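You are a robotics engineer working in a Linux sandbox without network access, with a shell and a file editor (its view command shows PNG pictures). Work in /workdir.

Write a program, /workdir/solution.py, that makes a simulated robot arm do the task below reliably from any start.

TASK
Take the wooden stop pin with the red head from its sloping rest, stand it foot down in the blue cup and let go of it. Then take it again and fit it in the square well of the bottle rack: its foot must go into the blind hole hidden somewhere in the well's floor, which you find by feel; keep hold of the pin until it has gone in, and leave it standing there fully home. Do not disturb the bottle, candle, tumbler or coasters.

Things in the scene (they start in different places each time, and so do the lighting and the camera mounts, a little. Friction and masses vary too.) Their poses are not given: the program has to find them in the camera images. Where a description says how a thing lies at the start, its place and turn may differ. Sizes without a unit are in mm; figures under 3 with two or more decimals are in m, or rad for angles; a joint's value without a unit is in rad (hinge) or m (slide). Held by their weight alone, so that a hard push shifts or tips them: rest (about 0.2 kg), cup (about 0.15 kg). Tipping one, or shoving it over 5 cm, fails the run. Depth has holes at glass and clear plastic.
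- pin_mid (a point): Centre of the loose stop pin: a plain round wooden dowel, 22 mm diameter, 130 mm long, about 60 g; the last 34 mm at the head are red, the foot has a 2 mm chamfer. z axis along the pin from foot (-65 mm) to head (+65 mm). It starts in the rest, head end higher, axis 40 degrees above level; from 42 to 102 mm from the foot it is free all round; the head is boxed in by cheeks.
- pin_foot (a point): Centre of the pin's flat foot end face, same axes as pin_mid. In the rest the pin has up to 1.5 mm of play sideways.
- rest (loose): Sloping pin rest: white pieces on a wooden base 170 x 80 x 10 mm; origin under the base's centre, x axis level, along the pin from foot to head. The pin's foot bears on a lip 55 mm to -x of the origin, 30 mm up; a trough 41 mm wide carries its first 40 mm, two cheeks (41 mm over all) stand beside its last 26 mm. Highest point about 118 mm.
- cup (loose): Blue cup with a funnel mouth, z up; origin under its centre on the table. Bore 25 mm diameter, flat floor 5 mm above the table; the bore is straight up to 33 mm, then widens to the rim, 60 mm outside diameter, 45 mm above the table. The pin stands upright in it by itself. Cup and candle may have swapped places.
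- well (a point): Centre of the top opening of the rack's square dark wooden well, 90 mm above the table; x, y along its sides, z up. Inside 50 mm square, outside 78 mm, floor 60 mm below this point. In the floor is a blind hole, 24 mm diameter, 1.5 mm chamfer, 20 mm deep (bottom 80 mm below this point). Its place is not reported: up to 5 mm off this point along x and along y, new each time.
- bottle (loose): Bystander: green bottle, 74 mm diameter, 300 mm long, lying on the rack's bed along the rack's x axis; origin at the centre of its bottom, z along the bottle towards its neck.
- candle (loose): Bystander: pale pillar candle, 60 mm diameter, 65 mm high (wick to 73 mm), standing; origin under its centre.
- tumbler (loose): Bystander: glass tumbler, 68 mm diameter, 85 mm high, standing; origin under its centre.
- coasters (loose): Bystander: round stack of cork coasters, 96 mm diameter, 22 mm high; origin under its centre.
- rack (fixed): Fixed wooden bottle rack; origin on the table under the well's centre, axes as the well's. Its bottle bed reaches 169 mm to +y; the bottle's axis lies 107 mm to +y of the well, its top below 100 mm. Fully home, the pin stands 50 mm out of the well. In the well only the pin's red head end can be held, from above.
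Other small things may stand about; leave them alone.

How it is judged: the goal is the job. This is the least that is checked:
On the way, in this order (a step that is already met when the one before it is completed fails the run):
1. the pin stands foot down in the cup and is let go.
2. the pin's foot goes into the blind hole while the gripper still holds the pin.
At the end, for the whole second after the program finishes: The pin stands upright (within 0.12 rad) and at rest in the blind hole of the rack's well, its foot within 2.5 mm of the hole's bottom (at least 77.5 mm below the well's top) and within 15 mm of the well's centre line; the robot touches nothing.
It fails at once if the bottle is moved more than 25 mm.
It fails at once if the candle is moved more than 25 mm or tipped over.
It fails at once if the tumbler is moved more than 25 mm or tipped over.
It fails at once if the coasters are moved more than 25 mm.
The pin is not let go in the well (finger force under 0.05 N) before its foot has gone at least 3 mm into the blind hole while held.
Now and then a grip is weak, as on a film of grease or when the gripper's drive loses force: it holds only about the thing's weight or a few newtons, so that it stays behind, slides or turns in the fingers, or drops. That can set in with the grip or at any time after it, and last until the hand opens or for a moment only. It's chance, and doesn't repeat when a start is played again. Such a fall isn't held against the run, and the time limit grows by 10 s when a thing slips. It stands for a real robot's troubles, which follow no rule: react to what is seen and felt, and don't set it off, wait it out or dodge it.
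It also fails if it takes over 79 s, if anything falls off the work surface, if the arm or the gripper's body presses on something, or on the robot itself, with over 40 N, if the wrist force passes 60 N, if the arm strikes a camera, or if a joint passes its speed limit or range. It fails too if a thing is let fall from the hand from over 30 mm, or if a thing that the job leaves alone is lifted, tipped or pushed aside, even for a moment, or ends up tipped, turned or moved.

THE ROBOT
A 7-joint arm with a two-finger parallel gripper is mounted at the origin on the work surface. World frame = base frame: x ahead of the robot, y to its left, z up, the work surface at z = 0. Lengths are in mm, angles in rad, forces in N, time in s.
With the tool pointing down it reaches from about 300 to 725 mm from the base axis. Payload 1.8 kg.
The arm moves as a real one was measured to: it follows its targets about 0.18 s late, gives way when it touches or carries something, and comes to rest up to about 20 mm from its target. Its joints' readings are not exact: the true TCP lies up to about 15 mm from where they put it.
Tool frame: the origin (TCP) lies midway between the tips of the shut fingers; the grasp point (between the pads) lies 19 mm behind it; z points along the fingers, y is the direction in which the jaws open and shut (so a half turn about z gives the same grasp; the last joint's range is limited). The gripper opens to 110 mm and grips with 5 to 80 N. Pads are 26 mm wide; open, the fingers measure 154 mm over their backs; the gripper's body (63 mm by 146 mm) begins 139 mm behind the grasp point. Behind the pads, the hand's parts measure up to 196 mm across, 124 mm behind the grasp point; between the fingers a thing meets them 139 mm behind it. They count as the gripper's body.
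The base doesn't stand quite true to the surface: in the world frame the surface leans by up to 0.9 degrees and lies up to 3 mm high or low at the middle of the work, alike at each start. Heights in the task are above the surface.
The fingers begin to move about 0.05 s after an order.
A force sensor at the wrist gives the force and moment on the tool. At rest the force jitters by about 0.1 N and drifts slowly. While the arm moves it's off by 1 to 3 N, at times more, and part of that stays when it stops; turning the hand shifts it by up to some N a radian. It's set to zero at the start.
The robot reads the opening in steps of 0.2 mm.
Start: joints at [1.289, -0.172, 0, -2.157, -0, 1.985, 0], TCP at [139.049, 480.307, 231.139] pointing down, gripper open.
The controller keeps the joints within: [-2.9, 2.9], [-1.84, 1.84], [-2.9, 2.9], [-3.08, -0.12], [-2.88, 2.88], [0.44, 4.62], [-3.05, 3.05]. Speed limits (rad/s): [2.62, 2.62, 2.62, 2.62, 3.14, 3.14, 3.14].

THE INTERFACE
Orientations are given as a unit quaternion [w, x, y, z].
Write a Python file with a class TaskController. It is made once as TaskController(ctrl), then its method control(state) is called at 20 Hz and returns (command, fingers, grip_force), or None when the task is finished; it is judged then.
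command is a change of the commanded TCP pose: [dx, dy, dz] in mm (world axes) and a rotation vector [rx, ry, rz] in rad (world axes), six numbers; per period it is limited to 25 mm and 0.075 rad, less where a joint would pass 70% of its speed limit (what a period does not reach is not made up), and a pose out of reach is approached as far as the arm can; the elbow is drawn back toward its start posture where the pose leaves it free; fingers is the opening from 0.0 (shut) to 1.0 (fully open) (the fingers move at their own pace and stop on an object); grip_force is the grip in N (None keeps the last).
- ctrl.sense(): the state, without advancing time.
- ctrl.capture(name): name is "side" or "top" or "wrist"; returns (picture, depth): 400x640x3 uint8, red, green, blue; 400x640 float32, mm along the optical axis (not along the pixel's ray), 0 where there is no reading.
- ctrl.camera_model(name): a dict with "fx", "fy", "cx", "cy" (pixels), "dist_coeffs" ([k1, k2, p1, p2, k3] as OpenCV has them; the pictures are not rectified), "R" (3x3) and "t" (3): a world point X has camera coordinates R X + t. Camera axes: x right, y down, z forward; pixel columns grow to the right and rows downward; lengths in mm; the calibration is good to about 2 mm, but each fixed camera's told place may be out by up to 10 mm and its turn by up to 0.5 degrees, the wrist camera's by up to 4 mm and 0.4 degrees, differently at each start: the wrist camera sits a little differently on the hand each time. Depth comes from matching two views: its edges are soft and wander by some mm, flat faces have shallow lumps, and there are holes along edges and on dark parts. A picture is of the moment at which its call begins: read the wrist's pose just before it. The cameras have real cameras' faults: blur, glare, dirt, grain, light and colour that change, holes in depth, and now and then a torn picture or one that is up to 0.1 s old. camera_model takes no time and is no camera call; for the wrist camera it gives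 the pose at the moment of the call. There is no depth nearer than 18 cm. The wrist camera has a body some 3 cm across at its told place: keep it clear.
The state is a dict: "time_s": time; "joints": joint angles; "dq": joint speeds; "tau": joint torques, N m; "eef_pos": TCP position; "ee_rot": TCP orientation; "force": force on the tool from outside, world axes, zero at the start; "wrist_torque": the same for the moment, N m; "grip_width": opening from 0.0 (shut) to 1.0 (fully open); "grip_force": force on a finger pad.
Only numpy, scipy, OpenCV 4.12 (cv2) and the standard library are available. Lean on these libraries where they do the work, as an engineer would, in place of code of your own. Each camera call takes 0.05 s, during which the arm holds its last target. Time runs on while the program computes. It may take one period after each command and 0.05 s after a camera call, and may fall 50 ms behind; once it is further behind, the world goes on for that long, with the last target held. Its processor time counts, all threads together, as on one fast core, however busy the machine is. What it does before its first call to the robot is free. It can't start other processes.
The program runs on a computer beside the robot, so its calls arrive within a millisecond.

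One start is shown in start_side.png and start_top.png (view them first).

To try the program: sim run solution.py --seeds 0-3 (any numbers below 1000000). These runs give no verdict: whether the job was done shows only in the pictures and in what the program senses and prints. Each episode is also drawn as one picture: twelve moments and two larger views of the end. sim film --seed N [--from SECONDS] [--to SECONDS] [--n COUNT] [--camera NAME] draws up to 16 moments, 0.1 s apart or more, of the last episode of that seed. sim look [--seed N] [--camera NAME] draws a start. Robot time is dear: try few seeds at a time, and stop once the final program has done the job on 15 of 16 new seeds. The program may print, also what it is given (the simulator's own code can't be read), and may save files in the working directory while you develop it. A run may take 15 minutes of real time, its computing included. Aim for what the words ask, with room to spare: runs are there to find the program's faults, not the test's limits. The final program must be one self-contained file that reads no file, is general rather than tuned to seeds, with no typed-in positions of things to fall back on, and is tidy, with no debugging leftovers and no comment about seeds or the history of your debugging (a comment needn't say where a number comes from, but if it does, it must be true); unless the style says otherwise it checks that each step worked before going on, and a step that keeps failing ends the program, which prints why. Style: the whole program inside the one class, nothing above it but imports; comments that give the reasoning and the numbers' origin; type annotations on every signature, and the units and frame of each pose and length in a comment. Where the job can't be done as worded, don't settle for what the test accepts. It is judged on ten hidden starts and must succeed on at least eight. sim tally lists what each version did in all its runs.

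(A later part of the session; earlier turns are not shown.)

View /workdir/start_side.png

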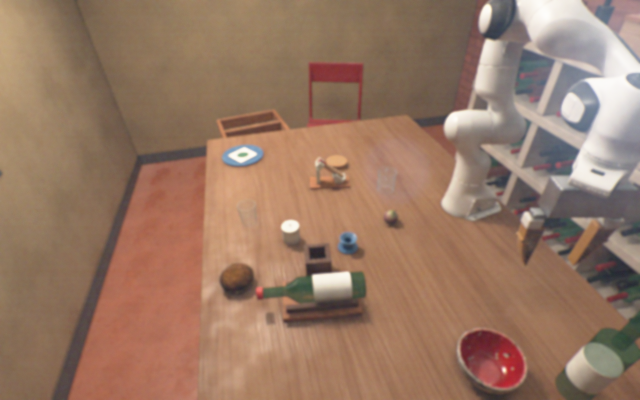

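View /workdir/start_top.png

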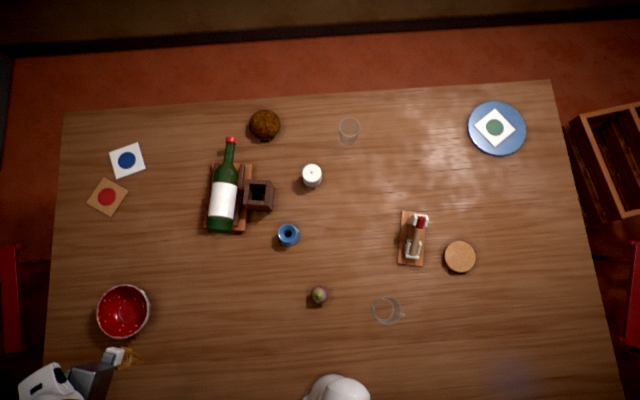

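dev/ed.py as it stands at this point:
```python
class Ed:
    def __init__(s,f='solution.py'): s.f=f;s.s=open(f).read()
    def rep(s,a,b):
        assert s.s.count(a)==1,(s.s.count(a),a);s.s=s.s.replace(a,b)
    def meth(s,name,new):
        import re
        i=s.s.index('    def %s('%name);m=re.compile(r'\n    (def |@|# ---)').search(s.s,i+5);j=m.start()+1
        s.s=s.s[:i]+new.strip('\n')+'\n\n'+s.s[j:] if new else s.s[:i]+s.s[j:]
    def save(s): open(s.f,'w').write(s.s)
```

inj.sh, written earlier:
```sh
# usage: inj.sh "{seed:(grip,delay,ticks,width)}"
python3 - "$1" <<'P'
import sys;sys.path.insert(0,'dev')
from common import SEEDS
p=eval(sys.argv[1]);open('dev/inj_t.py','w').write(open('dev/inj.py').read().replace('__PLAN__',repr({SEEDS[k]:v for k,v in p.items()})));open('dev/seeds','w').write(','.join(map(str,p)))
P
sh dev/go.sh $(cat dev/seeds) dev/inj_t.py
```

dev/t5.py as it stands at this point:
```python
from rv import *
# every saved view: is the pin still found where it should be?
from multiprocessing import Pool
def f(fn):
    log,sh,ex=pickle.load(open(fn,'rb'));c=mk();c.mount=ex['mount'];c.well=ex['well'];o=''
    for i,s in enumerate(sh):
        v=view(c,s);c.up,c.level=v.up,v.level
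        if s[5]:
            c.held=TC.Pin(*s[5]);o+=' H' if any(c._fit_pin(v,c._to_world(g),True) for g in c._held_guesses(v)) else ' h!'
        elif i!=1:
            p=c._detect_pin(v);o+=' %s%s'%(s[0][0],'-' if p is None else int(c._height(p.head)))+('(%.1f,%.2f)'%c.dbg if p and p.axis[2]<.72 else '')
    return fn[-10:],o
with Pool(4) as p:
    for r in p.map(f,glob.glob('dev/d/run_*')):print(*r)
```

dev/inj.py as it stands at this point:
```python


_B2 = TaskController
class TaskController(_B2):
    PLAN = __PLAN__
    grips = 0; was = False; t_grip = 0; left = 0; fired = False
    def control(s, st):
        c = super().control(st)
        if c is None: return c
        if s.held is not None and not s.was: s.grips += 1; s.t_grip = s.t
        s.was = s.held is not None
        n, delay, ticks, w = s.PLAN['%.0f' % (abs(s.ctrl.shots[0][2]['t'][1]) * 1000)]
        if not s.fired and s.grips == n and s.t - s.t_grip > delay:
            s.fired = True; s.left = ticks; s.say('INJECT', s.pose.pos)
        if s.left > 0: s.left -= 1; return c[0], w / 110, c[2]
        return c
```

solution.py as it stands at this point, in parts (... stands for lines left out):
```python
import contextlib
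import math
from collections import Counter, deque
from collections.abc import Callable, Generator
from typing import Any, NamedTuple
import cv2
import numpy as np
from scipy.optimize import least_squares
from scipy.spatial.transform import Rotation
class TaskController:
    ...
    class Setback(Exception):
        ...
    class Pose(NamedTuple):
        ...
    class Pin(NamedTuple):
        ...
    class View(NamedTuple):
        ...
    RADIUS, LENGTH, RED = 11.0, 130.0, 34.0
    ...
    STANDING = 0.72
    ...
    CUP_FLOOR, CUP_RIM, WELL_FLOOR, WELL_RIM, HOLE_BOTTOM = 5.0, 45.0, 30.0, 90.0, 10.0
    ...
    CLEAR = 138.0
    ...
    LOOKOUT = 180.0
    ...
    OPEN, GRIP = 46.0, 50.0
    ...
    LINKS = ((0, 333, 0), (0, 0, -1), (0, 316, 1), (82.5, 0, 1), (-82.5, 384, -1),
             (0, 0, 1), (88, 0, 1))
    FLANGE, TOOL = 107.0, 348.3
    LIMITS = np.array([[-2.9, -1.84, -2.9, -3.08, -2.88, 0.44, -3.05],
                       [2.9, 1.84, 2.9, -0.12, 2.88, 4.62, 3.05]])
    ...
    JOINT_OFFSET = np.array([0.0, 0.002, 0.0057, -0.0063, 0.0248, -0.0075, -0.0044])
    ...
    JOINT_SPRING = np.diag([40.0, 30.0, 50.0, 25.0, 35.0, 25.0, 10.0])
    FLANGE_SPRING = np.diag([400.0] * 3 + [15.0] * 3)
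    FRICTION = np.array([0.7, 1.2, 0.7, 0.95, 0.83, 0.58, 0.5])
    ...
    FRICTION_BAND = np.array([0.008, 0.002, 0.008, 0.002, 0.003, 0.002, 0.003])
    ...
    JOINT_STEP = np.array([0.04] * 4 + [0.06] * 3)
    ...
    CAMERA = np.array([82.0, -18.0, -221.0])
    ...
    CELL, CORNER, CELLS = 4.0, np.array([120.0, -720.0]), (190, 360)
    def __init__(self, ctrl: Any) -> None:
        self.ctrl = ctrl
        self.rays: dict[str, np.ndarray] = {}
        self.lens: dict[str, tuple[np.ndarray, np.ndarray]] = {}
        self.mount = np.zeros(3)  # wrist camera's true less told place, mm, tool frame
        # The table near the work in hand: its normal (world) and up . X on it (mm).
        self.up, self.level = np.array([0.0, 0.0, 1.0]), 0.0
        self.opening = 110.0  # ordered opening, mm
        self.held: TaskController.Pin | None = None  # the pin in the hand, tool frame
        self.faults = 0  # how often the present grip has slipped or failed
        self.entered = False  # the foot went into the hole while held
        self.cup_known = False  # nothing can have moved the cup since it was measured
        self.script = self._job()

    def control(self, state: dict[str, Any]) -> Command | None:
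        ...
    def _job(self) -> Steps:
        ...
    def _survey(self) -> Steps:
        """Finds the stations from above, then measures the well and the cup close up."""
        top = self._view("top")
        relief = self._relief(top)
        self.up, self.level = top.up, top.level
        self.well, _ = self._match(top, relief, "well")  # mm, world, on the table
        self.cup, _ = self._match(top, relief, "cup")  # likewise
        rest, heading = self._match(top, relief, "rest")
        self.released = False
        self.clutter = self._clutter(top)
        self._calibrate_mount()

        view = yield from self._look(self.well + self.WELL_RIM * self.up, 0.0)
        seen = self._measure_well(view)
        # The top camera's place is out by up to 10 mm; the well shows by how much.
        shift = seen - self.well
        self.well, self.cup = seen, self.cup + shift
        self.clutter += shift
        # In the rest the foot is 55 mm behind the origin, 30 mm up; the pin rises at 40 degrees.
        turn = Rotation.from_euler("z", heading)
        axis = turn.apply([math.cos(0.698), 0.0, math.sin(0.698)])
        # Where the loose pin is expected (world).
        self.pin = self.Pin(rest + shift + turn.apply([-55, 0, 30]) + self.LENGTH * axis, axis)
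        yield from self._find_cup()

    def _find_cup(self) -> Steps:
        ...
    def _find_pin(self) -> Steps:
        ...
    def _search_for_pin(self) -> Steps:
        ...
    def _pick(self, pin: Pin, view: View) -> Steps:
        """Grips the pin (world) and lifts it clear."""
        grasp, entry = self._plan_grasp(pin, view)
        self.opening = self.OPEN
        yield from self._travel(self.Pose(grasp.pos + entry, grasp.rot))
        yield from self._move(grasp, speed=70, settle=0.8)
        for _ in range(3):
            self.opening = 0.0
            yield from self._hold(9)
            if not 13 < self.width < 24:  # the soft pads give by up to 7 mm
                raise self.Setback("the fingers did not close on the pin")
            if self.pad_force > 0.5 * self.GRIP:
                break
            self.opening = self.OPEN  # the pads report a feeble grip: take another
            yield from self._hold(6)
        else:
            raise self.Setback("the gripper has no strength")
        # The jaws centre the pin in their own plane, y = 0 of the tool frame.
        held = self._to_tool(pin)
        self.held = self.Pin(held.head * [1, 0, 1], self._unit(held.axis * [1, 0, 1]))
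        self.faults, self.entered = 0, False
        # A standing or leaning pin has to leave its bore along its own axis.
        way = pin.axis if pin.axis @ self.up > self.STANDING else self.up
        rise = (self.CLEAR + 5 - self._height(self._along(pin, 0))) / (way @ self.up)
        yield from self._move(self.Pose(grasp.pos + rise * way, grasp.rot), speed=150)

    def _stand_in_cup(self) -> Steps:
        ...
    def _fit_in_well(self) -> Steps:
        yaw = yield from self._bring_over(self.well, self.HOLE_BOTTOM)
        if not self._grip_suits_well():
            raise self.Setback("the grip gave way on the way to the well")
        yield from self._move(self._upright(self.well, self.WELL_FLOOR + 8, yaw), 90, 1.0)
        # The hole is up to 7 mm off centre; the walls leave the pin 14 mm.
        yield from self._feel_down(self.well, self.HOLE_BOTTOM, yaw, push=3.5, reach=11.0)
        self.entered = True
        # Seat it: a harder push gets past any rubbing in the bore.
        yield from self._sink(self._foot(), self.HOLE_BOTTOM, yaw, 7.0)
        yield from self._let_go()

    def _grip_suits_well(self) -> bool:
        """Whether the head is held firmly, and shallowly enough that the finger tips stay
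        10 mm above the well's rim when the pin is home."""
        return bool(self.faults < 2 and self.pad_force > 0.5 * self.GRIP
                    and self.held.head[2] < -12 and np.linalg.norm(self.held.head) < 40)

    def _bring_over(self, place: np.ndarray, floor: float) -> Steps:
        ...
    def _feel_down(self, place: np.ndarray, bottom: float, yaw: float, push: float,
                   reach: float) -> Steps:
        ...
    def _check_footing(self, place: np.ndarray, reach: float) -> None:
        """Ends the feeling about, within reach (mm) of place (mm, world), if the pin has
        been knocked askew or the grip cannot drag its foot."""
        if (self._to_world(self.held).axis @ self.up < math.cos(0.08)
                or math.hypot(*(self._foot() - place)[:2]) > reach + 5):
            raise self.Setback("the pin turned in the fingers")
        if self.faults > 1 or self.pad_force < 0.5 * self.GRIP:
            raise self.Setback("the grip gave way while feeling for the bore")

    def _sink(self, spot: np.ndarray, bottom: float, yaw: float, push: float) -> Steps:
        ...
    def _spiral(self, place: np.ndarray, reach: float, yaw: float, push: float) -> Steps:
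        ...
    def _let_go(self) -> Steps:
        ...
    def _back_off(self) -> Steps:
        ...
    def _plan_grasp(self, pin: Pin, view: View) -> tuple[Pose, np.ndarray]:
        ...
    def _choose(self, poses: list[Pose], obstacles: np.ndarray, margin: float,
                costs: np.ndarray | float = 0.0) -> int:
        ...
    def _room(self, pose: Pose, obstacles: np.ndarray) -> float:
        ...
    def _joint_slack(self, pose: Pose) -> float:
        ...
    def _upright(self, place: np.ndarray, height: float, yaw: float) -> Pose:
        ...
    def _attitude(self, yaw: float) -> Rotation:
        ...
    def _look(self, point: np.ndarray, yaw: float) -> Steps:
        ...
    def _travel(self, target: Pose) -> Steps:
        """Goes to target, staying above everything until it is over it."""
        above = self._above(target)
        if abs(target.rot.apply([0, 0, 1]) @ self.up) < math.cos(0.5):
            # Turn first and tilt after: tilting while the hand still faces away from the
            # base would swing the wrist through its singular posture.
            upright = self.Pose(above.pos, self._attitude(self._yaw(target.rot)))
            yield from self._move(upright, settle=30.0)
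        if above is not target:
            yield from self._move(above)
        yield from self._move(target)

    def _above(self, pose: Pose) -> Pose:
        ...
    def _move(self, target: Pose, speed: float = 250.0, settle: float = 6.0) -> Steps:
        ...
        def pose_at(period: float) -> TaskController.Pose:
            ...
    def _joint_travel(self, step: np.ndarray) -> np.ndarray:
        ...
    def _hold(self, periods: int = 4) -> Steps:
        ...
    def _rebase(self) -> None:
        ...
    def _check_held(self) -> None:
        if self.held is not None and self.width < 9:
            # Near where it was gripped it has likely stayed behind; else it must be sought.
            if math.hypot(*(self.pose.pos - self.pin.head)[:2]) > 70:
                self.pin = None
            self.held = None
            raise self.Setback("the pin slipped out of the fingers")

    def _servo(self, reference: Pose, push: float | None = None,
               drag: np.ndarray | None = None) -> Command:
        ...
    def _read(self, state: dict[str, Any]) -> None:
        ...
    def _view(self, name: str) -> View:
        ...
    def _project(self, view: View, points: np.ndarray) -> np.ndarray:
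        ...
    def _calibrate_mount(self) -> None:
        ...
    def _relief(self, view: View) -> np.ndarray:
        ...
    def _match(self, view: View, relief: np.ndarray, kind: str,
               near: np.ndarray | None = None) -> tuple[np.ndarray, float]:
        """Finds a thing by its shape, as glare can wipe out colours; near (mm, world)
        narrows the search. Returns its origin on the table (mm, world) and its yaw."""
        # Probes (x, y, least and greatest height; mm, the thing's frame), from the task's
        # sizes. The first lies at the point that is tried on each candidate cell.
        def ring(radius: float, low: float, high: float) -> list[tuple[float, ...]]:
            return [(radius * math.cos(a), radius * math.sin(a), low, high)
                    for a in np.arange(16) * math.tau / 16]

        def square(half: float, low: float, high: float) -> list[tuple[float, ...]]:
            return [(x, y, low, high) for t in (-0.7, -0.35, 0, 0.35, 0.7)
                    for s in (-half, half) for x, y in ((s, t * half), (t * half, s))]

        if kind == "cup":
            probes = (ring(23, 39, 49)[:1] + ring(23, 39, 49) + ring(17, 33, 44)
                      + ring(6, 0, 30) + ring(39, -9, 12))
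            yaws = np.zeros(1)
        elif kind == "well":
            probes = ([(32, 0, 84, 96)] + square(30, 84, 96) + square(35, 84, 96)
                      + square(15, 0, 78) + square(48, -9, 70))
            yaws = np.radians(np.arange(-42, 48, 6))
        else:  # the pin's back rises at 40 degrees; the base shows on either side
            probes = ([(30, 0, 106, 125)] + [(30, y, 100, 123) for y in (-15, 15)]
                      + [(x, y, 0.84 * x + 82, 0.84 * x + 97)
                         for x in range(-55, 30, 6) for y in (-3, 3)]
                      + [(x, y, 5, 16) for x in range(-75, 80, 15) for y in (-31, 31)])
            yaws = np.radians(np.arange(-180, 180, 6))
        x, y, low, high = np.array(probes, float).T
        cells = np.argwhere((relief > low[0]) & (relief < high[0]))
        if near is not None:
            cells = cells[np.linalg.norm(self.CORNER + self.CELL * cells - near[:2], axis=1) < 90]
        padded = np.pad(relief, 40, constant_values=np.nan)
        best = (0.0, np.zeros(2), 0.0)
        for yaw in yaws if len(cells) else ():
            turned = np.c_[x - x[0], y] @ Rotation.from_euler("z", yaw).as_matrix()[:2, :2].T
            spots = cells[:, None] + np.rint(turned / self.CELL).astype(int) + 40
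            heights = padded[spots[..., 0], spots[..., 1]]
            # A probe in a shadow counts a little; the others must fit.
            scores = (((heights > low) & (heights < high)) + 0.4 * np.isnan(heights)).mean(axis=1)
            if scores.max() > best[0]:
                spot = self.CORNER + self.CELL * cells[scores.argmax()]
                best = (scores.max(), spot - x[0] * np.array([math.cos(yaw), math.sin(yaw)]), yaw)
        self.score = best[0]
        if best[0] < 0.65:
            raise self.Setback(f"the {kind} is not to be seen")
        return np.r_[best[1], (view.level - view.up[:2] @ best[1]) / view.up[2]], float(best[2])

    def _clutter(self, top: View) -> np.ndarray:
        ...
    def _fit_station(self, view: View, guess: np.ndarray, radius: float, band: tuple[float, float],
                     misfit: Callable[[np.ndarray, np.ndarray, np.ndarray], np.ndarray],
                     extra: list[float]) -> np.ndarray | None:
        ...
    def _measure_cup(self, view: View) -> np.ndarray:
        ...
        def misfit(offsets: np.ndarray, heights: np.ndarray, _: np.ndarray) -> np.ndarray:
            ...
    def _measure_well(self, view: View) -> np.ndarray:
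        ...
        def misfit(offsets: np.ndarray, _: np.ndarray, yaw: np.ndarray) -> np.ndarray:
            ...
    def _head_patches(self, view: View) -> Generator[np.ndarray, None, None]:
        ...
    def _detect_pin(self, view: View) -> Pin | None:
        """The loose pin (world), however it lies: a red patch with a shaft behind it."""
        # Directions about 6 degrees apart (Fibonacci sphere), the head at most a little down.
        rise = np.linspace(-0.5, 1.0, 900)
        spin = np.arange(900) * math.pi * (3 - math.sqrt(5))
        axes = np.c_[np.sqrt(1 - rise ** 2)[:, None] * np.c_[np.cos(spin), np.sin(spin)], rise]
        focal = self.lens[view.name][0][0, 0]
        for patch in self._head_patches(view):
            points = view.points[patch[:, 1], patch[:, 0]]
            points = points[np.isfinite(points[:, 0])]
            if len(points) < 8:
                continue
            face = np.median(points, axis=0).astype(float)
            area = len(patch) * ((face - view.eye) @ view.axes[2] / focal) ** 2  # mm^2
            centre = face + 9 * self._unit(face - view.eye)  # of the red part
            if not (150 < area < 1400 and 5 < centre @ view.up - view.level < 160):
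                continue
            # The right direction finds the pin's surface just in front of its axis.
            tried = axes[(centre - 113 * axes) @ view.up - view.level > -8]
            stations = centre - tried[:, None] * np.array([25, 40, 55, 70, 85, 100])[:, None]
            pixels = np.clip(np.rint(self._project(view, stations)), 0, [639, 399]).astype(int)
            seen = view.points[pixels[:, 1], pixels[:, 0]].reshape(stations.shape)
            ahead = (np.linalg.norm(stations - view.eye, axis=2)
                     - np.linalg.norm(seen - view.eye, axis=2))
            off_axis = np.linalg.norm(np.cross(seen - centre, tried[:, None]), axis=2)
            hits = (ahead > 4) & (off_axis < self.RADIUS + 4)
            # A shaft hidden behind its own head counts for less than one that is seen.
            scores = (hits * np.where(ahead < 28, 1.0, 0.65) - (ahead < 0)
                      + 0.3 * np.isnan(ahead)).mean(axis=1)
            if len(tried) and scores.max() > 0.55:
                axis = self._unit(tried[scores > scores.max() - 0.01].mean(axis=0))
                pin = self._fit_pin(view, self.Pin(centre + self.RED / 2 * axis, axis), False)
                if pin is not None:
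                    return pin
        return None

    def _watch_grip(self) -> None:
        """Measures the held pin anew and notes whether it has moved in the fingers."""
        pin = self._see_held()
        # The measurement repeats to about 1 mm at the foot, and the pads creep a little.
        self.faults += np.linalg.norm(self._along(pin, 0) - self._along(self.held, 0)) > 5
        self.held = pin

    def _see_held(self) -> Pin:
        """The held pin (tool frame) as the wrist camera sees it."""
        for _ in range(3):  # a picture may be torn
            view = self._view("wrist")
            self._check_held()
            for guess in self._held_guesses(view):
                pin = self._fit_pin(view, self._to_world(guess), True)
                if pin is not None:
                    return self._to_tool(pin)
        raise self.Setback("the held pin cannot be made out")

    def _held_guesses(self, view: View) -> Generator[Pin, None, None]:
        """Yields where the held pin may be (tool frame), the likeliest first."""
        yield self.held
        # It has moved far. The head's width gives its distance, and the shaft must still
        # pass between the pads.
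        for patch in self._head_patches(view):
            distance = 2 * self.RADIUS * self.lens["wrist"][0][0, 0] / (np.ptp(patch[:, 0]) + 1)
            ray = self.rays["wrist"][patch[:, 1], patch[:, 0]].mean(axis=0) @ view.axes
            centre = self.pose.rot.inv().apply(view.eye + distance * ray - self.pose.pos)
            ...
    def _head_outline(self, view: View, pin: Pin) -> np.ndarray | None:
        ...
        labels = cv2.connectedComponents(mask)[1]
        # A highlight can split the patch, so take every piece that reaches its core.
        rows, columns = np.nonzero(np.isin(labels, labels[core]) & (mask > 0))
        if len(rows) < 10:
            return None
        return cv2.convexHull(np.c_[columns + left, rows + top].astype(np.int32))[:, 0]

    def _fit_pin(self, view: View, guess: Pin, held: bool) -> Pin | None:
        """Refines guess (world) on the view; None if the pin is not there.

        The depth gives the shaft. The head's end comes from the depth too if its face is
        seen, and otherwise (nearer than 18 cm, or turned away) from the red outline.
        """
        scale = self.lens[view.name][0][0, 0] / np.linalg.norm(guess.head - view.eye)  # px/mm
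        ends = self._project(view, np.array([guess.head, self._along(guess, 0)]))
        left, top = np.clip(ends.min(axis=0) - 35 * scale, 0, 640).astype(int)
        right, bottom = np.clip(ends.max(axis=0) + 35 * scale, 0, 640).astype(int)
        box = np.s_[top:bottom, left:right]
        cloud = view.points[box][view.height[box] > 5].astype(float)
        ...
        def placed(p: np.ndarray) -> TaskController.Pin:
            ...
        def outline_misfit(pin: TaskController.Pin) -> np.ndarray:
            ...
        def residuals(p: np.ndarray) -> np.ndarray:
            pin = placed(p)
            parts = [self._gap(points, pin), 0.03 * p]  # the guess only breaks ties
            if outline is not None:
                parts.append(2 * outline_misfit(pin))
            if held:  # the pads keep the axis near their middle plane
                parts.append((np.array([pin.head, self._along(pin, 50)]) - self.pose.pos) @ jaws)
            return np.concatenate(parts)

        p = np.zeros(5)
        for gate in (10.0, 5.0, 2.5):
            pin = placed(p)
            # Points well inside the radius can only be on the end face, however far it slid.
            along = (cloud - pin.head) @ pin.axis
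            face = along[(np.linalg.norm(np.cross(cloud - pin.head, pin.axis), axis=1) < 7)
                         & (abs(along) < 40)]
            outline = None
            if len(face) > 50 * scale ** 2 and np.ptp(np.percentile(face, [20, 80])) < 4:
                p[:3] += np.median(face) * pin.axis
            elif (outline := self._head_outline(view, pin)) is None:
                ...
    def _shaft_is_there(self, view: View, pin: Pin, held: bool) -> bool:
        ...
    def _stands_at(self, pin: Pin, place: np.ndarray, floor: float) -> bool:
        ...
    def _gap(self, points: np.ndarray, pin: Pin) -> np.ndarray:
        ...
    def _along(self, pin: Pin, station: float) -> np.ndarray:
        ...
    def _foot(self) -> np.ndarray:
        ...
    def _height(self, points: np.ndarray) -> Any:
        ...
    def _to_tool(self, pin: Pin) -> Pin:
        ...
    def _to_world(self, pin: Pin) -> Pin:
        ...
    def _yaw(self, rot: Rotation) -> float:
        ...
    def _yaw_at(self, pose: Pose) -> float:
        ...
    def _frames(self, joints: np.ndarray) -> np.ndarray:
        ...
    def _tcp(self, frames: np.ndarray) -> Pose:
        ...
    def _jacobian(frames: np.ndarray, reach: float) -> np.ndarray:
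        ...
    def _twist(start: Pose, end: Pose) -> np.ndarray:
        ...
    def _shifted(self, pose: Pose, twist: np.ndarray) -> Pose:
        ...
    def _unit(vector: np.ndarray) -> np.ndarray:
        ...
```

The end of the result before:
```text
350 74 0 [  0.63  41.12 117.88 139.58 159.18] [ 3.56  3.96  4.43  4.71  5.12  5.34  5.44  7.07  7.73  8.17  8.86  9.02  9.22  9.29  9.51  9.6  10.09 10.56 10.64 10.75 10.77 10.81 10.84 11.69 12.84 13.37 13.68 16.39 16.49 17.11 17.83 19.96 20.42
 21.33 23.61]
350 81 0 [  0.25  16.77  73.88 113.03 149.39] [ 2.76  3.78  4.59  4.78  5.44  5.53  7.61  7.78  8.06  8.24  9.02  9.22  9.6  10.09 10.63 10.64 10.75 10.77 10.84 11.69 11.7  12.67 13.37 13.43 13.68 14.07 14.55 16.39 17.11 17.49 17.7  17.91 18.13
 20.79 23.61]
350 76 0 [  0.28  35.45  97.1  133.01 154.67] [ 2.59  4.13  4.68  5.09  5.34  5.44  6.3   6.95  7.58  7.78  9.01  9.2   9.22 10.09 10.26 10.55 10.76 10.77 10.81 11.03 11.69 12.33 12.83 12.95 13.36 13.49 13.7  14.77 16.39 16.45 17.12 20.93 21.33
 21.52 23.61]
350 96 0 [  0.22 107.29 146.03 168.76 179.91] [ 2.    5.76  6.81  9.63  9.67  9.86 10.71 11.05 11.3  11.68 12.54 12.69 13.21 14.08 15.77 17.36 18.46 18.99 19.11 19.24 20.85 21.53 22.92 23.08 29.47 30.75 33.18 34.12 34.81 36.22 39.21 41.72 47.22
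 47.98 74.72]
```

```bash
cd /workdir; cat > dev/e8.py <<'E'
from ed import Ed
e=Ed()
e.rep('''                pin = self._fit_pin(view, self.Pin(centre + self.RED / 2 * axis, axis), False)
''','''                if axis @ view.up > math.cos(0.3):  # little shaft shows: upright is likeliest
                    axis = view.up
                pin = self._fit_pin(view, self.Pin(centre + self.RED / 2 * axis, axis), False)
''')
e.rep("for gate in (10.0, 5.0, 2.5):","for gate in (10.0, 8.0, 5.0, 2.5):  # mm: only points this near the pin are used")
e.save()
E
python3 dev/e8.py; sed -i "s/+('(%.1f,%.2f)'%c.dbg if p and p.axis\[2\]<.72 else '')/+('(%.2f)'%np.arccos(p.axis@c.up) if p and p.axis[2]>.72 else '')/" dev/t5.py; python3 dev/t5.py; sh dev/inj.sh "{13:(1,2.8,1,24),14:(2,2.2,1,23),15:(1,5.2,5,26),17:(2,5.9,5,24)}"
```

```text
554890.pkl  t112 w- w112 w112 H H w134(0.00) H H w139(0.01)
544786.pkl  t114 w- w- w112 H H w135(0.02) H H H w139(0.01)
562170.pkl  t112 w- w112 w113 H H w134(0.01) w134(0.01) H H w139(0.01)
567742.pkl  t- w- w113 w113 H H w135(0.02) w- w10 w10 H H H w135(0.01) H H H H w140(0.01)
552246.pkl  t114 w- w112 w112 w10 w10 H H w134(0.01) H H H w139(0.01)
560639.pkl  t112 w- w- w112 w112 H H H w134(0.02) H H w139(0.01)
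546624.pkl  t111 w- w112 w112 H H w134(0.01) H H H H H w134(0.01) H H w139(0.01)
543274.pkl  t112 w- w112 w113 H H w135(0.01) w10 w10 w10 w10 H H H w135(0.01) H H H H w140(0.01)
575116.pkl  t- w- w- w112 w10 w10 w10 w10 H H w134(0.01) H H H w139(0.01)
559337.pkl  t113 w- w- w112 H H w134(0.02) H w139(0.12) w139(0.11) H H H H w139(0.01)
557512.pkl  t110 w- w- w112 H H w134(0.01) H w141(0.61) w142(0.59) H H w139(0.02)
554322.pkl  t- w- w- w112 H H w134(0.01) H H H w139(0.01)
563722.pkl  t- w- w- w112 H H w135(0.02) H H H w140(0.02)
542638.pkl  t112 w- w113 w113 H H w135(0.01) H H H w140(0.02)
567438.pkl  t113 w- w- w113 H H w134(0.02) H H w139(0.01)
566398.pkl  t113 w- w112 w112 H H w134(0.00) H H w139(0.01)
seed 13: ran (37.25 s)
  peaks (forces smoothed over 0.04 s; joint_speed as a share of its limit): {'wrist_N': 6.2, 'joint_speed': 0.4}
  printed:
      5.8 pin [ 559.84 -135.03  113.05] [ 0.77 -0.09  0.63] h 112.7 cup [-101.88 -158.72] well [-185.31 -343.53]
     12.0 INJECT [563.62  26.09 194.92]
     13.8 held [ 46.51  -0.1  -52.96] [ 0.76 -0.   -0.65] dfoot [-0.97  0.05  2.67] w 18.7 footh 137.4 yaw -1.25
     18.2 sank 2.5 [-0.01 -0.38] [-0.29  0.21  4.78]
     18.2 held [ 46.78  -0.12 -53.08] [ 0.76 -0.   -0.65] dfoot [ 0.27  0.01 -0.12] w 18.7 footh 2.7 yaw -1.25
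     21.5 pin [563.33  35.89 134.47] [0.01 0.01 1.  ] h 134.5 cup [ 0.08 -1.81] well [ -83.36 -186.62]
     26.7 held [ -0.59  -0.16 -31.64] [ 0.   -0.01 -1.  ] dfoot [-1.75  0.64  0.18] w 17.9 footh 136.7 yaw -0.72
     29.5 sank 29.3 [0.95 0.8 ] [-0.08  0.27  3.11]
     29.5 held [ -0.73  -0.25 -31.7 ] [ 0. -0. -1.] dfoot [ 0.07 -0.41 -0.06] w 17.9 footh 29.4 yaw -0.72
     32.0 spiral True [-3.91  5.03]
     33.4 sank 9.4 [0.4  0.46] [0.38 0.48 3.26]
     33.4 held [ -0.74  -0.23 -31.78] [-0. -0. -1.] dfoot [ 0.33  0.14 -0.09] w 17.9 footh 9.5 yaw -0.72
     33.8 sank 9.3 [-0.12  0.02] [0.44 0.41 6.24]
     35.9 pin [643.13 227.18 138.78] [0.   0.01 1.  ] h 139.5 cup [ 81.33 191.17] well [-2.25  5.01]
    Done: the pin stands fully home in the hole.
    weak (t, dur, N): [[12.1, 0.0, 0.0]]
    key 567463
seed 14: ran (35.0 s)
  peaks (forces smoothed over 0.04 s; joint_speed as a share of its limit): {'wrist_N': 6.24, 'joint_speed': 0.39}
  printed:
      5.8 pin [ 574.44 -184.59  111.17] [ 0.78 -0.02  0.63] h 112.4 cup [-112.37 -123.6 ] well [-148.2  -304.59]
     13.8 held [ 47.8    0.08 -54.9 ] [ 0.76  0.   -0.65] dfoot [-0.38  0.08  0.38] w 18.7 footh 137.4 yaw -1.15
     18.4 sank 3.2 [ 1.07 -0.6 ] [ 0.18 -0.71  3.51]
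     18.4 held [ 47.82   0.01 -55.03] [ 0.76 -0.   -0.65] dfoot [0.13 0.12 0.01] w 18.7 footh 3.3 yaw -1.15
     21.8 pin [588.44 -57.33 133.14] [0.01 0.02 1.  ] h 134.6 cup [ 0.55 -1.92] well [ -35.29 -182.91]
     27.1 INJECT [608.92  80.9  235.7 ]
     27.6 held [  1.98   0.15 -31.74] [ 0.01  0.01 -1.  ] dfoot [-1.37 -0.57  0.02] w 16.2 footh 137.5 yaw -0.59
     31.2 sank 9.7 [1.63 0.36] [0.49 0.48 3.57]
     31.2 held [  2.12   0.16 -31.74] [ 0.01  0.01 -1.  ] dfoot [ 0.43 -0.11  0.  ] w 16.2 footh 9.7 yaw -0.59
     31.6 sank 9.5 [-0.17 -0.14] [0.49 0.26 6.74]
     33.6 pin [624.32 122.91 137.65] [-0.01  0.    1.  ] h 139.7 cup [ 37.75 180.71] well [3.33 0.04]
    Done: the pin stands fully home in the hole.
    weak (t, dur, N): [[27.2, 0.0, 1.9]]
    key 543831
seed 15: ran (33.4 s)
  peaks (forces smoothed over 0.04 s; joint_speed as a share of its limit): {'wrist_N': 9.07, 'joint_speed': 0.42}
  printed:
      6.2 pin [ 535.78 -242.6   112.67] [ 0.78 -0.06  0.62] h 112.6 cup [ -24.23 -323.3 ] well [-161.94 -405.35]
     14.2 held [ 48.2   -0.16 -55.49] [ 0.76 -0.   -0.65] dfoot [ 0.66 -0.03 -0.27] w 18.7 footh 137.6 yaw -0.86
     14.8 INJECT [469.81  77.72 185.84]
    Trying again: the pin slipped out of the fingers.
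     15.2 back off
     18.0 pin [461.33  88.48 135.62] [0.01 0.01 1.  ] h 134.9 cup [ 1.03 -1.15] well [-136.68  -83.21]
     23.1 held [ -1.13  -0.42 -31.49] [ 0.    0.01 -1.  ] dfoot [-1.38 -1.07  0.13] w 17.9 footh 136.6 yaw -1.55
     27.1 sank 29.9 [2.22 0.53] [-0.17 -0.27  5.33]
     27.1 held [ -0.91  -0.58 -31.51] [ 0.01  0.   -1.  ] dfoot [-0.26  0.41 -0.03] w 17.9 footh 29.9 yaw -1.55
     28.2 spiral True [ 1.06 -2.67]
     29.6 sank 10.5 [1.7  0.66] [ 0.07 -0.11  4.24]
     29.6 held [ -0.82  -0.45 -31.48] [ 0.01  0.   -1.  ] dfoot [-0.08 -0.08  0.04] w 17.9 footh 10.4 yaw -1.55
     29.9 sank 10.3 [-0.16 -0.05] [ 0.26 -0.09  7.14]
     32.0 pin [600.58 169.28 139.45] [-0.    0.01  1.  ] h 139.7 cup [141.11  79.39] well [ 4.15 -2.86]
    Done: the pin stands fully home in the hole.
    weak (t, dur, N): [[14.8, 0.2, 0.0]]
    key 550255
seed 17: ran (34.5 s)
  peaks (forces smoothed over 0.04 s; joint_speed as a share of its limit): {'wrist_N': 7.69, 'joint_speed': 0.41}
  printed:
      6.2 pin [ 570.94 -248.82  112.93] [0.77 0.11 0.63] h 112.7 cup [  16.96 -133.57] well [-107.68 -459.75]
     13.4 held [ 47.24  -0.27 -54.75] [ 0.76 -0.   -0.65] dfoot [-0.6   0.25  0.52] w 18.7 footh 133.9 yaw 0.77
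     18.4 sank 2.8 [ 1.74 -0.37] [ 0.88 -0.04  2.97]
     18.4 held [ 47.34  -0.57 -55.07] [ 0.76 -0.01 -0.65] dfoot [ 0.34 -0.04 -0.03] w 18.7 footh 3.0 yaw 0.77
     21.8 pin [ 457.51 -130.68  136.05] [-0.  0.  1.] h 135.0 cup [ 3.85 -1.52] well [-120.79 -327.7 ]
     27.5 held [  1.11   0.04 -31.78] [ 0.01  0.01 -1.  ] dfoot [-0.34 -0.7  -0.01] w 17.9 footh 136.6 yaw 1.11
     30.0 INJECT [579.25 196.07 127.09]
     30.8 sank 25.4 [0.8 0.9] [-0.62 -0.13  5.01]
     30.8 held [ -0.29  -0.11 -16.52] [ 0.02  0.01 -1.  ] dfoot [-2.73 -1.26 15.24] w 17.2 footh 10.2 yaw 1.11
     31.1 sank 10.0 [-0.25  0.01] [-0.48 -0.43  7.67]
     33.1 pin [578.15 195.53 139.59] [-0.01  0.    1.  ] h 140.1 cup [123.19 326.32] well [ 1.13 -1.56]
    Done: the pin stands fully home in the hole.
    weak (t, dur, N): [[30.1, 0.2, 0.0]]
    key 547746
seed 13 drawn, picture: /workdir/pics/film_53_13.png
seed 14 drawn, picture: /workdir/pics/film_53_14.png
seed 15 drawn, picture: /workdir/pics/film_53_15.png
seed 17 drawn, picture: /workdir/pics/film_53_17.png
4 run
```

```bash
cd /workdir; cat > dev/e9.py <<'E'
from ed import Ed
e=Ed()
e.rep('''                    and self.held.head[2] < -12 and np.linalg.norm(self.held.head) < 40)''','''                    and self.held.axis[2] < -math.cos(0.4)
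                    and self.held.head[2] < -12 and np.linalg.norm(self.held.head) < 40)''')
e.rep('''        rise = (self.CLEAR + 5 - self._height(self._along(pin, 0))) / (way @ self.up)
''','''        # High enough for the foot to clear everything even if the pin swings down.
        hang = np.linalg.norm(self._along(self.held, 0))
        rise = (self.CLEAR + hang - self._height(grasp.pos)) / (way @ self.up)
''')
e.rep('''        if abs(target.rot.apply([0, 0, 1]) @ self.up) < math.cos(0.5):
''','''        if (abs(target.rot.apply([0, 0, 1]) @ self.up) < math.cos(0.5)
                and abs(self._yaw_at(target) - self._yaw_at(self.pose)) > 0.35):
''')
e.rep("        self.score = best[0]\n","")
e.rep('''        rest, heading = self._match(top, relief, "rest")
        self.released = False
''','''        rest, heading = self._match(top, relief, "rest")
''')
e.rep('''        self.cup_known = False  # nothing''','''        self.released = False  # the pin was let go and has not been looked at since
        self.cup_known = False  # nothing''')
e.save()
e=Ed('dev/inj.py')
e.rep("        c = super().control(st)\n","        if s.left > 50 and st['grip_force'] > 0: st = dict(st, grip_force=50.0)\n        c = super().control(st)\n        if s.left > 50 and s.opening > 0: s.left = 0\n");e.save()
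E
python3 dev/e9.py;  sh dev/inj.sh "{19:(2,1.0,999,21.6),20:(2,6.3,999,21.7),21:(1,1.5,999,21.75)}"
```

```text
seed 19: ran (47.95 s)
  peaks (forces smoothed over 0.04 s; joint_speed as a share of its limit): {'wrist_N': 6.2, 'joint_speed': 0.39}
  printed:
      6.1 pin [ 671.88 -225.66  109.52] [0.77 0.01 0.64] h 113.1 cup [  -4.48 -211.68] well [ -49.86 -440.98]
     14.3 held [ 47.28   0.52 -54.64] [ 0.77  0.01 -0.64] dfoot [-2.44 -0.28 -0.48] w 18.7 footh 136.8 yaw 1.02
     18.9 sank 3.8 [1.17 0.26] [-1.11 -0.06  4.45]
     18.9 held [ 47.46   0.48 -54.64] [ 0.77  0.01 -0.64] dfoot [ 0.5  -0.46  0.37] w 18.7 footh 3.9 yaw 1.02
     22.4 pin [578.47 -17.46 131.41] [-0.   -0.01  1.  ] h 135.3 cup [ 2.56 -0.88] well [ -42.81 -230.17]
     25.7 INJECT [577.2  -19.2  212.28]
     26.7 held [  0.69  -0.92 102.05] [ 0.   -0.01 -1.  ] dfoot [ -0.    -0.22 133.88] w 21.7 footh 4.9 yaw 1.02
     30.4 sank -1.1 [ 0.26 -0.33] [ 0.03  0.25 -0.06]
     30.4 held [ 0.14 -3.88 96.2 ] [-0.01 -0.02 -1.  ] dfoot [ 0.51 -1.52 -5.87] w 21.7 footh 4.8 yaw 1.02
     32.4 pin [575.97 -16.85 131.42] [-0. -0.  1.] h 135.2 cup [-1.3   0.74] well [ -45.51 -230.22]
     37.7 held [ -0.8    0.   -32.09] [ 0.  0. -1.] dfoot [-0.66 -0.21 -0.21] w 18.2 footh 137.4 yaw 0.58
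     40.4 sank 30.1 [1.24 0.04] [0.1  0.39 3.65]
     40.4 held [ -0.71   0.18 -32.22] [ 0.01  0.   -1.  ] dfoot [-0.26 -0.12 -0.12] w 18.2 footh 30.2 yaw 0.59
     42.7 spiral True [-2.82  4.76]
     44.1 sank 10.4 [ 0.92 -0.69] [ 0.63 -0.33  3.88]
     44.1 held [ -0.7    0.15 -32.22] [ 0.01  0.   -1.  ] dfoot [ 0.07 -0.07 -0.01] w 18.2 footh 10.4 yaw 0.59
     44.5 sank 10.3 [-0.04 -0.17] [ 0.34 -0.09  6.92]
     46.6 pin [620.45 217.05 135.88] [-0.02 -0.01  1.  ] h 140.4 cup [ 47.77 234.96] well [1.06 4.65]
    Done: the pin stands fully home in the hole.
    weak (t, dur, N): [[25.9, 4.4, 0.0]]
    key 579157
seed 20: ran (54.65 s)
  peaks (forces smoothed over 0.04 s; joint_speed as a share of its limit): {'wrist_N': 6.04, 'joint_speed': 0.39}
  printed:
      5.7 pin [ 646.55 -192.58  111.13] [ 0.74 -0.23  0.63] h 112.6 cup [ 132.79 -126.08] well [ 101.95 -403.39]
     13.4 held [ 48.22   0.25 -54.44] [ 0.76  0.   -0.65] dfoot [-0.03  0.05  0.25] w 18.7 footh 135.3 yaw -1.40
     18.1 sank 3.3 [ 0.94 -1.24] [0.29 0.12 3.13]
     18.1 held [ 48.48   0.21 -54.93] [ 0.76  0.   -0.65] dfoot [ 0.79 -0.05  0.13] w 18.7 footh 3.9 yaw -1.39
     21.4 pin [420.22 -35.72 135.28] [0.01 0.01 1.  ] h 134.9 cup [ 1.36 -0.96] well [ -29.48 -278.27]
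     27.6 held [  2.41   0.13 -31.18] [ 0.  0. -1.] dfoot [-1.04 -0.21 -0.08] w 15.9 footh 137.0 yaw -1.33
     30.8 sank 29.8 [1.52 0.92] [-0.09 -0.04  4.28]
     30.8 held [  2.53  -0.01 -31.25] [ 0.01  0.   -1.  ] dfoot [-0.38  0.15 -0.07] w 15.9 footh 29.9 yaw -1.34
     30.8 INJECT [449.82 244.23 127.91]
     31.1 spiral True [-0.48  2.14]
     32.4 sank 4.8 [-1.24 -0.47] [0.01 0.28 0.28]
     32.4 held [ 28.33   5.76 -35.48] [-0.04  0.07 -1.  ] dfoot [32.58 -3.44 -4.68] w 21.7 footh 9.7 yaw -1.34
     33.0 sank 2.9 [ 2.18 -2.46] [ 0.97  0.01 -0.06]
     36.0 pin [492.22 204.64 138.33] [ 0.45 -0.41  0.79] h 138.9 cup [ 14.64 293.16] well [-14.47  16.17]
    Trying again: the pin is not standing where it was let go.
     36.0 back off
     37.5 pin [492.3  205.01 138.18] [ 0.46 -0.4   0.79] h 138.7 cup [ 13.32 292.49] well [-15.79  15.5 ]
     44.7 held [ -0.01   0.36 -32.77] [ 0.01  0.02 -1.  ] dfoot [-0.81 -2.26 -0.93] w 16.2 footh 137.7 yaw -1.35
     48.7 sank 29.3 [2.14 0.19] [ 0.12 -0.53  4.39]
     48.7 held [  0.04   0.01 -32.95] [ 0.01  0.01 -1.  ] dfoot [-0.11  1.   -0.16] w 16.2 footh 29.5 yaw -1.34
     49.5 spiral True [-1.25 -2.93]
     50.9 sank 10.1 [2.18 0.85] [ 0.4  -0.5   3.71]
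     50.9 held [ -0.13  -0.14 -32.79] [ 0.01  0.01 -1.  ] dfoot [0.54 0.23 0.17] w 16.2 footh 10.0 yaw -1.34
     51.2 sank 9.9 [ 0.34 -1.13] [-0.52  0.06  6.71]
     53.3 pin [450.73 239.43 139.52] [0.03 0.02 1.  ] h 139.7 cup [ 28.62 272.43] well [-0.5  -4.56]
    Done: the pin stands fully home in the hole.
    weak (t, dur, N): [[31.2, 1.6, 0.0]]
    key 552140
seed 21: ran (27.25 s)
  peaks (forces smoothed over 0.04 s; joint_speed as a share of its limit): {'wrist_N': 1.79, 'joint_speed': 0.39}
  printed:
      5.5 pin [ 569.24 -246.41  111.61] [ 0.67 -0.38  0.63] h 112.9 cup [ -47.45 -241.12] well [ -16.52 -421.89]
     10.2 INJECT [ 528.48 -220.34  195.47]
    Trying again: the held pin cannot be made out.
     13.8 back off
    Trying again: the held pin cannot be made out.
     17.8 back off
    Trying again: the held pin cannot be made out.
     21.8 back off
    Giving up: the held pin cannot be made out, four times over.
    weak (t, dur, N): [[10.5, 15.3, 0.0]]
    key 575269
seed 19 drawn, picture: /workdir/pics/film_56_19.png
seed 20 drawn, picture: /workdir/pics/film_56_20.png
seed 21 drawn, picture: /workdir/pics/film_56_21.png
3 run
```

```bash
cd /workdir; cat > dev/e10.py <<'E'
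from ed import Ed
e=Ed()
e.meth('_see_held','''
    def _see_held(self) -> Pin:
        """The held pin (tool frame) as the wrist camera sees it."""
        # A picture may be torn, so try again; last, for a head lost in glare, by depth alone.
        for by_colour in (True, True, False):
            view = self._view("wrist")
            self._check_held()
            for guess in self._held_guesses(view):
                pin = self._fit_pin(view, self._to_world(guess), True, by_colour)
                # To be held it must reach the pads, round a point 12 mm behind the tips.
                pads = self.pose.pos + self.pose.rot.apply([0.0, 0.0, -12.0])
                if pin is not None and self._gap(pads[None], pin)[0] < 9:
                    return self._to_tool(pin)
        raise self.Setback("the held pin cannot be made out")
''')
e.rep("guess: Pin, held: bool) -> Pin | None:","guess: Pin, held: bool, by_colour: bool = True) -> Pin | None:")
e.rep('''        seen, and otherwise (nearer than 18 cm, or turned away) from the red outline.
''','''        seen, and otherwise (nearer than 18 cm, or turned away) from the red outline;
        without by_colour it then stays as guessed.
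''')
e.rep("elif (outline := self","elif by_colour and (outline := self")
e.rep("if self.held is not None and self.width < 9:","if self.held is not None and self.width < 9:  # the fingers have shut on nothing")
e.save()
E
python3 dev/e10.py;  sh dev/inj.sh "{19:(2,1.0,999,20.6),20:(2,6.0,999,20.7),21:(1,1.5,999,20.85)}"
```

```text
seed 19: ran (32.7 s)
  peaks (forces smoothed over 0.04 s; joint_speed as a share of its limit): {'wrist_N': 3.75, 'joint_speed': 0.39}
  printed:
      6.1 pin [ 671.88 -225.66  109.52] [0.77 0.01 0.64] h 113.1 cup [  -4.48 -211.68] well [ -49.86 -440.98]
     14.3 held [ 47.28   0.52 -54.64] [ 0.77  0.01 -0.64] dfoot [-2.44 -0.28 -0.48] w 18.7 footh 136.8 yaw 1.02
     18.9 sank 3.8 [1.17 0.26] [-1.11 -0.06  4.45]
     18.9 held [ 47.46   0.48 -54.64] [ 0.77  0.01 -0.64] dfoot [ 0.5  -0.46  0.37] w 18.7 footh 3.9 yaw 1.02
     22.4 pin [578.47 -17.46 131.41] [-0.   -0.01  1.  ] h 135.3 cup [ 2.56 -0.88] well [ -42.81 -230.17]
     25.7 INJECT [577.2  -19.2  212.28]
     27.6 held [  0.61   0.2  -31.85] [ 0.01  0.01 -1.  ] dfoot [-1.5  -0.67 -0.03] w 20.7 footh 136.7 yaw 0.86
    Trying again: the grip gave way on the way to the well.
     27.6 back off
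     28.9 held [  0.52   0.25 -31.9 ] [ 0.01  0.01 -1.  ] dfoot [ 0.1  -0.34 -0.05] w 20.7 footh 138.5 yaw 0.85
    Trying again: the grip gave way on the way to the well.
     28.9 back off
     30.1 held [  0.58   0.13 -31.94] [ 0.01  0.01 -1.  ] dfoot [ 0.03  0.02 -0.04] w 20.7 footh 137.7 yaw 0.85
    Trying again: the grip gave way on the way to the well.
     30.1 back off
     31.4 held [  0.65   0.27 -31.82] [ 0.01  0.01 -1.  ] dfoot [-0.   -0.2   0.12] w 20.7 footh 138.1 yaw 0.86
    Giving up: the grip gave way on the way to the well, four times over.
    weak (t, dur, N): []
    key 579157
seed 20: ran (37.05 s)
  peaks (forces smoothed over 0.04 s; joint_speed as a share of its limit): {'wrist_N': 5.32, 'joint_speed': 0.39}
  printed:
      5.7 pin [ 646.55 -192.58  111.13] [ 0.74 -0.23  0.63] h 112.6 cup [ 132.79 -126.08] well [ 101.95 -403.39]
     13.4 held [ 48.22   0.25 -54.44] [ 0.76  0.   -0.65] dfoot [-0.03  0.05  0.25] w 18.7 footh 135.3 yaw -1.40
     18.1 sank 3.3 [ 0.94 -1.24] [0.29 0.12 3.13]
     18.1 held [ 48.48   0.21 -54.93] [ 0.76  0.   -0.65] dfoot [ 0.79 -0.05  0.13] w 18.7 footh 3.9 yaw -1.39
     21.4 pin [420.22 -35.72 135.28] [0.01 0.01 1.  ] h 134.9 cup [ 1.36 -0.96] well [ -29.48 -278.27]
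     26.9 held [  2.59  -0.13 -31.94] [ 0. -0. -1.] dfoot [-0.92  0.25 -0.26] w 17.9 footh 137.0 yaw -1.33
     29.8 INJECT [450.41 244.54 127.33]
     30.0 sank 29.7 [0.96 0.85] [ 0.4  -0.5   3.28]
     30.0 held [  2.7    0.15 -32.18] [ 0.01  0.01 -1.  ] dfoot [-0.18 -1.44 -0.24] w 20.7 footh 30.0 yaw -1.34
    Trying again: the grip gave way while feeling for the bore.
     30.0 back off
     31.9 held [  2.86   0.31 -31.91] [ 0.01  0.02 -1.  ] dfoot [ 0.09 -0.65  0.26] w 20.7 footh 138.0 yaw -1.34
    Trying again: the grip gave way on the way to the well.
     31.9 back off
     33.2 held [  2.69   0.21 -32.04] [ 0.01  0.01 -1.  ] dfoot [-0.17  0.32 -0.13] w 20.7 footh 137.5 yaw -1.34
    Trying again: the grip gave way on the way to the well.
     33.2 back off
     34.5 held [  2.84   0.1  -31.79] [ 0.01  0.01 -1.  ] dfoot [-0.23 -0.26  0.25] w 20.7 footh 137.3 yaw -1.34
    Trying again: the grip gave way on the way to the well.
     34.5 back off
     35.7 held [  2.62   0.01 -32.06] [ 0.01  0.01 -1.  ] dfoot [ 0.5   0.39 -0.26] w 20.7 footh 138.0 yaw -1.34
    Giving up: the grip gave way on the way to the well, four times over.
    weak (t, dur, N): []
    key 552140
seed 21: ran (37.9 s)
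  peaks (forces smoothed over 0.04 s; joint_speed as a share of its limit): {'wrist_N': 7.87, 'joint_speed': 0.41}
  printed:
      5.5 pin [ 569.24 -246.41  111.61] [ 0.67 -0.38  0.63] h 112.9 cup [ -47.45 -241.12] well [ -16.52 -421.89]
     10.2 INJECT [ 528.48 -220.34  195.47]
     13.9 held [ 47.21  -0.58 -54.33] [ 0.76 -0.01 -0.65] dfoot [-0.89  0.48  0.31] w 20.9 footh 136.3 yaw 1.14
     18.5 sank 3.2 [1.22 0.64] [-0.25 -0.16  3.74]
     18.5 held [ 47.37  -0.23 -54.45] [ 0.76 -0.   -0.65] dfoot [ 0.19 -0.52 -0.08] w 20.9 footh 3.4 yaw 1.14
     21.9 pin [531.27  44.82 133.21] [-0. -0.  1.] h 134.7 cup [2.66 0.55] well [  33.59 -180.22]
     27.1 held [  0.23  -0.22 -32.18] [ 0.  0. -1.] dfoot [-0.82 -0.61 -0.28] w 18.2 footh 137.2 yaw 0.42
     30.9 sank 29.9 [1.48 0.59] [0.25 0.04 2.87]
     30.9 held [  0.03  -0.24 -32.03] [ 0.  0. -1.] dfoot [0.02 0.37 0.16] w 18.2 footh 29.8 yaw 0.42
     32.6 spiral True [4.32 4.14]
     34.0 sank 9.9 [-0.18  0.05] [-0.89 -0.42  5.26]
     34.0 held [  0.42  -0.12 -32.25] [ 0.01  0.   -1.  ] dfoot [-1.05 -0.07 -0.24] w 18.2 footh 10.1 yaw 0.42
     34.4 sank 10.0 [-0.03  0.07] [-1.19 -0.69  8.03]
     36.5 pin [502.84 230.13 138.17] [0.01 0.   1.  ] h 139.7 cup [-28.43 185.3 ] well [3.96 4.44]
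    Done: the pin stands fully home in the hole.
    weak (t, dur, N): []
    key 575269
seed 19 drawn, picture: /workdir/pics/film_59_19.png
seed 20 drawn, picture: /workdir/pics/film_59_20.png
seed 21 drawn, picture: /workdir/pics/film_59_21.png
3 run
```

```bash
cd /workdir; cat > dev/e11.py <<'E'
from ed import Ed
e=Ed()
e.rep('''        if not self._grip_suits_well():
            raise self.Setback("the grip gave way on the way to the well")
''','''        if not self._grip_suits_well():
            self.faults += 2  # enough to send it back to the cup for a fresh grip
            raise self.Setback("the grip gave way on the way to the well")
''')
e.rep('''        if self.faults > 1 or self.pad_force < 0.5 * self.GRIP:
''','''        if self.faults > 1 or self.pad_force < 0.5 * self.GRIP:
            self.faults += 1
''')
e.save()
e=Ed('dev/inj.py')
e.rep("        if s.left > 50 and st['grip_force'] > 0: st = dict(st, grip_force=50.0)\n","")
e.s+='''    def _read(s, st):
        super()._read(st)
        if s.left > 50: s.pad_force = 50.0
'''
e.save()
E
python3 dev/e11.py;  sh dev/inj.sh "{19:(2,1.0,999,20.95),20:(2,5.0,999,21.05)}"
```

```text
seed 19: ran (57.35 s)
  peaks (forces smoothed over 0.04 s; joint_speed as a share of its limit): {'wrist_N': 7.73, 'joint_speed': 0.39}
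  printed:
      6.1 pin [ 671.88 -225.66  109.52] [0.77 0.01 0.64] h 113.1 cup [  -4.48 -211.68] well [ -49.86 -440.98]
     14.3 held [ 47.28   0.52 -54.64] [ 0.77  0.01 -0.64] dfoot [-2.44 -0.28 -0.48] w 18.7 footh 136.8 yaw 1.02
     18.9 sank 3.8 [1.17 0.26] [-1.11 -0.06  4.45]
     18.9 held [ 47.46   0.48 -54.64] [ 0.77  0.01 -0.64] dfoot [ 0.5  -0.46  0.37] w 18.7 footh 3.9 yaw 1.02
     22.4 pin [578.47 -17.46 131.41] [-0.   -0.01  1.  ] h 135.3 cup [ 2.56 -0.88] well [ -42.81 -230.17]
     25.7 INJECT [577.2  -19.2  212.28]
     27.6 held [  0.6   0.3 -31.8] [ 0.01  0.01 -1.  ] dfoot [-1.33 -0.77  0.02] w 20.9 footh 136.7 yaw 0.86
     31.2 sank 24.2 [-0.17 -0.7 ] [-0.03  0.38  1.99]
     31.2 held [  0.55  -0.04 -37.82] [ 0.  0. -1.] dfoot [ 0.92  0.55 -6.01] w 20.9 footh 30.2 yaw 0.85
     31.5 spiral True [ 0.08 -0.49]
     32.8 sank 21.2 [0.26 0.07] [-0.12  0.5   2.81]
     32.8 held [  0.87  -0.09 -46.94] [ 0. -0. -1.] dfoot [ 0.48  0.19 -9.11] w 20.9 footh 30.3 yaw 0.85
    Trying again: the grip gave way while feeling for the bore.
     32.8 back off
     37.2 held [  0.97   0.15 -46.54] [ 0.  0. -1.] dfoot [-0.4  -0.12  0.39] w 20.9 footh 140.5 yaw 0.76
     42.0 sank 5.0 [-0.1   0.03] [0.06 0.06 1.57]
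     42.0 held [  0.8    0.29 -47.51] [ 0.  0. -1.] dfoot [ 0.17  0.15 -0.97] w 20.9 footh 5.9 yaw 0.76
     44.2 pin [578.47 -17.55 131.52] [-0.   -0.01  1.  ] h 135.4 cup [1.15 0.37] well [ -42.83 -230.27]
     49.5 held [  0.54  -0.24 -32.35] [ 0.01  0.   -1.  ] dfoot [-1.15 -0.5   0.  ] w 18.2 footh 136.4 yaw 0.59
     53.5 sank 10.3 [-0.64  2.17] [-1.33  0.88  4.67]
     53.5 held [  0.8   -0.26 -32.53] [ 0.02  0.   -1.  ] dfoot [-0.87  0.1  -0.19] w 18.2 footh 10.5 yaw 0.59
     53.9 sank 10.3 [-0.02  0.24] [-1.29  0.46  8.26]
     56.0 pin [620.92 215.2  135.87] [-0.01 -0.01  1.  ] h 140.4 cup [ 44.8  234.06] well [0.75 2.94]
    Done: the pin stands fully home in the hole.
    weak (t, dur, N): [[25.8, 16.1, 0.5]]
    key 579157
seed 20: ran (40.35 s)
  peaks (forces smoothed over 0.04 s; joint_speed as a share of its limit): {'wrist_N': 3.55, 'joint_speed': 0.39}
  printed:
      5.7 pin [ 646.55 -192.58  111.13] [ 0.74 -0.23  0.63] h 112.6 cup [ 132.79 -126.08] well [ 101.95 -403.39]
     13.4 held [ 48.22   0.25 -54.44] [ 0.76  0.   -0.65] dfoot [-0.03  0.05  0.25] w 18.7 footh 135.3 yaw -1.40
     18.1 sank 3.3 [ 0.94 -1.24] [0.29 0.12 3.13]
     18.1 held [ 48.48   0.21 -54.93] [ 0.76  0.   -0.65] dfoot [ 0.79 -0.05  0.13] w 18.7 footh 3.9 yaw -1.39
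     21.4 pin [420.22 -35.72 135.28] [0.01 0.01 1.  ] h 134.9 cup [ 1.36 -0.96] well [ -29.48 -278.27]
     26.9 held [  2.53  -0.19 -31.75] [ 0. -0. -1.] dfoot [-0.82  0.32 -0.07] w 19.2 footh 136.8 yaw -1.33
    Trying again: the grip gave way on the way to the well.
     26.9 back off
     28.8 INJECT [455.24  75.08 252.3 ]
    Trying again: the held pin cannot be made out.
     30.0 back off
    Trying again: the held pin cannot be made out.
     33.0 back off
    Trying again: the held pin cannot be made out.
     36.0 back off
    Giving up: the held pin cannot be made out, four times over.
    weak (t, dur, N): [[25.4, 13.4, 0.0]]
    key 552140
seed 19 drawn, picture: /workdir/pics/film_61_19.png
seed 20 drawn, picture: /workdir/pics/film_61_20.png
2 run
```

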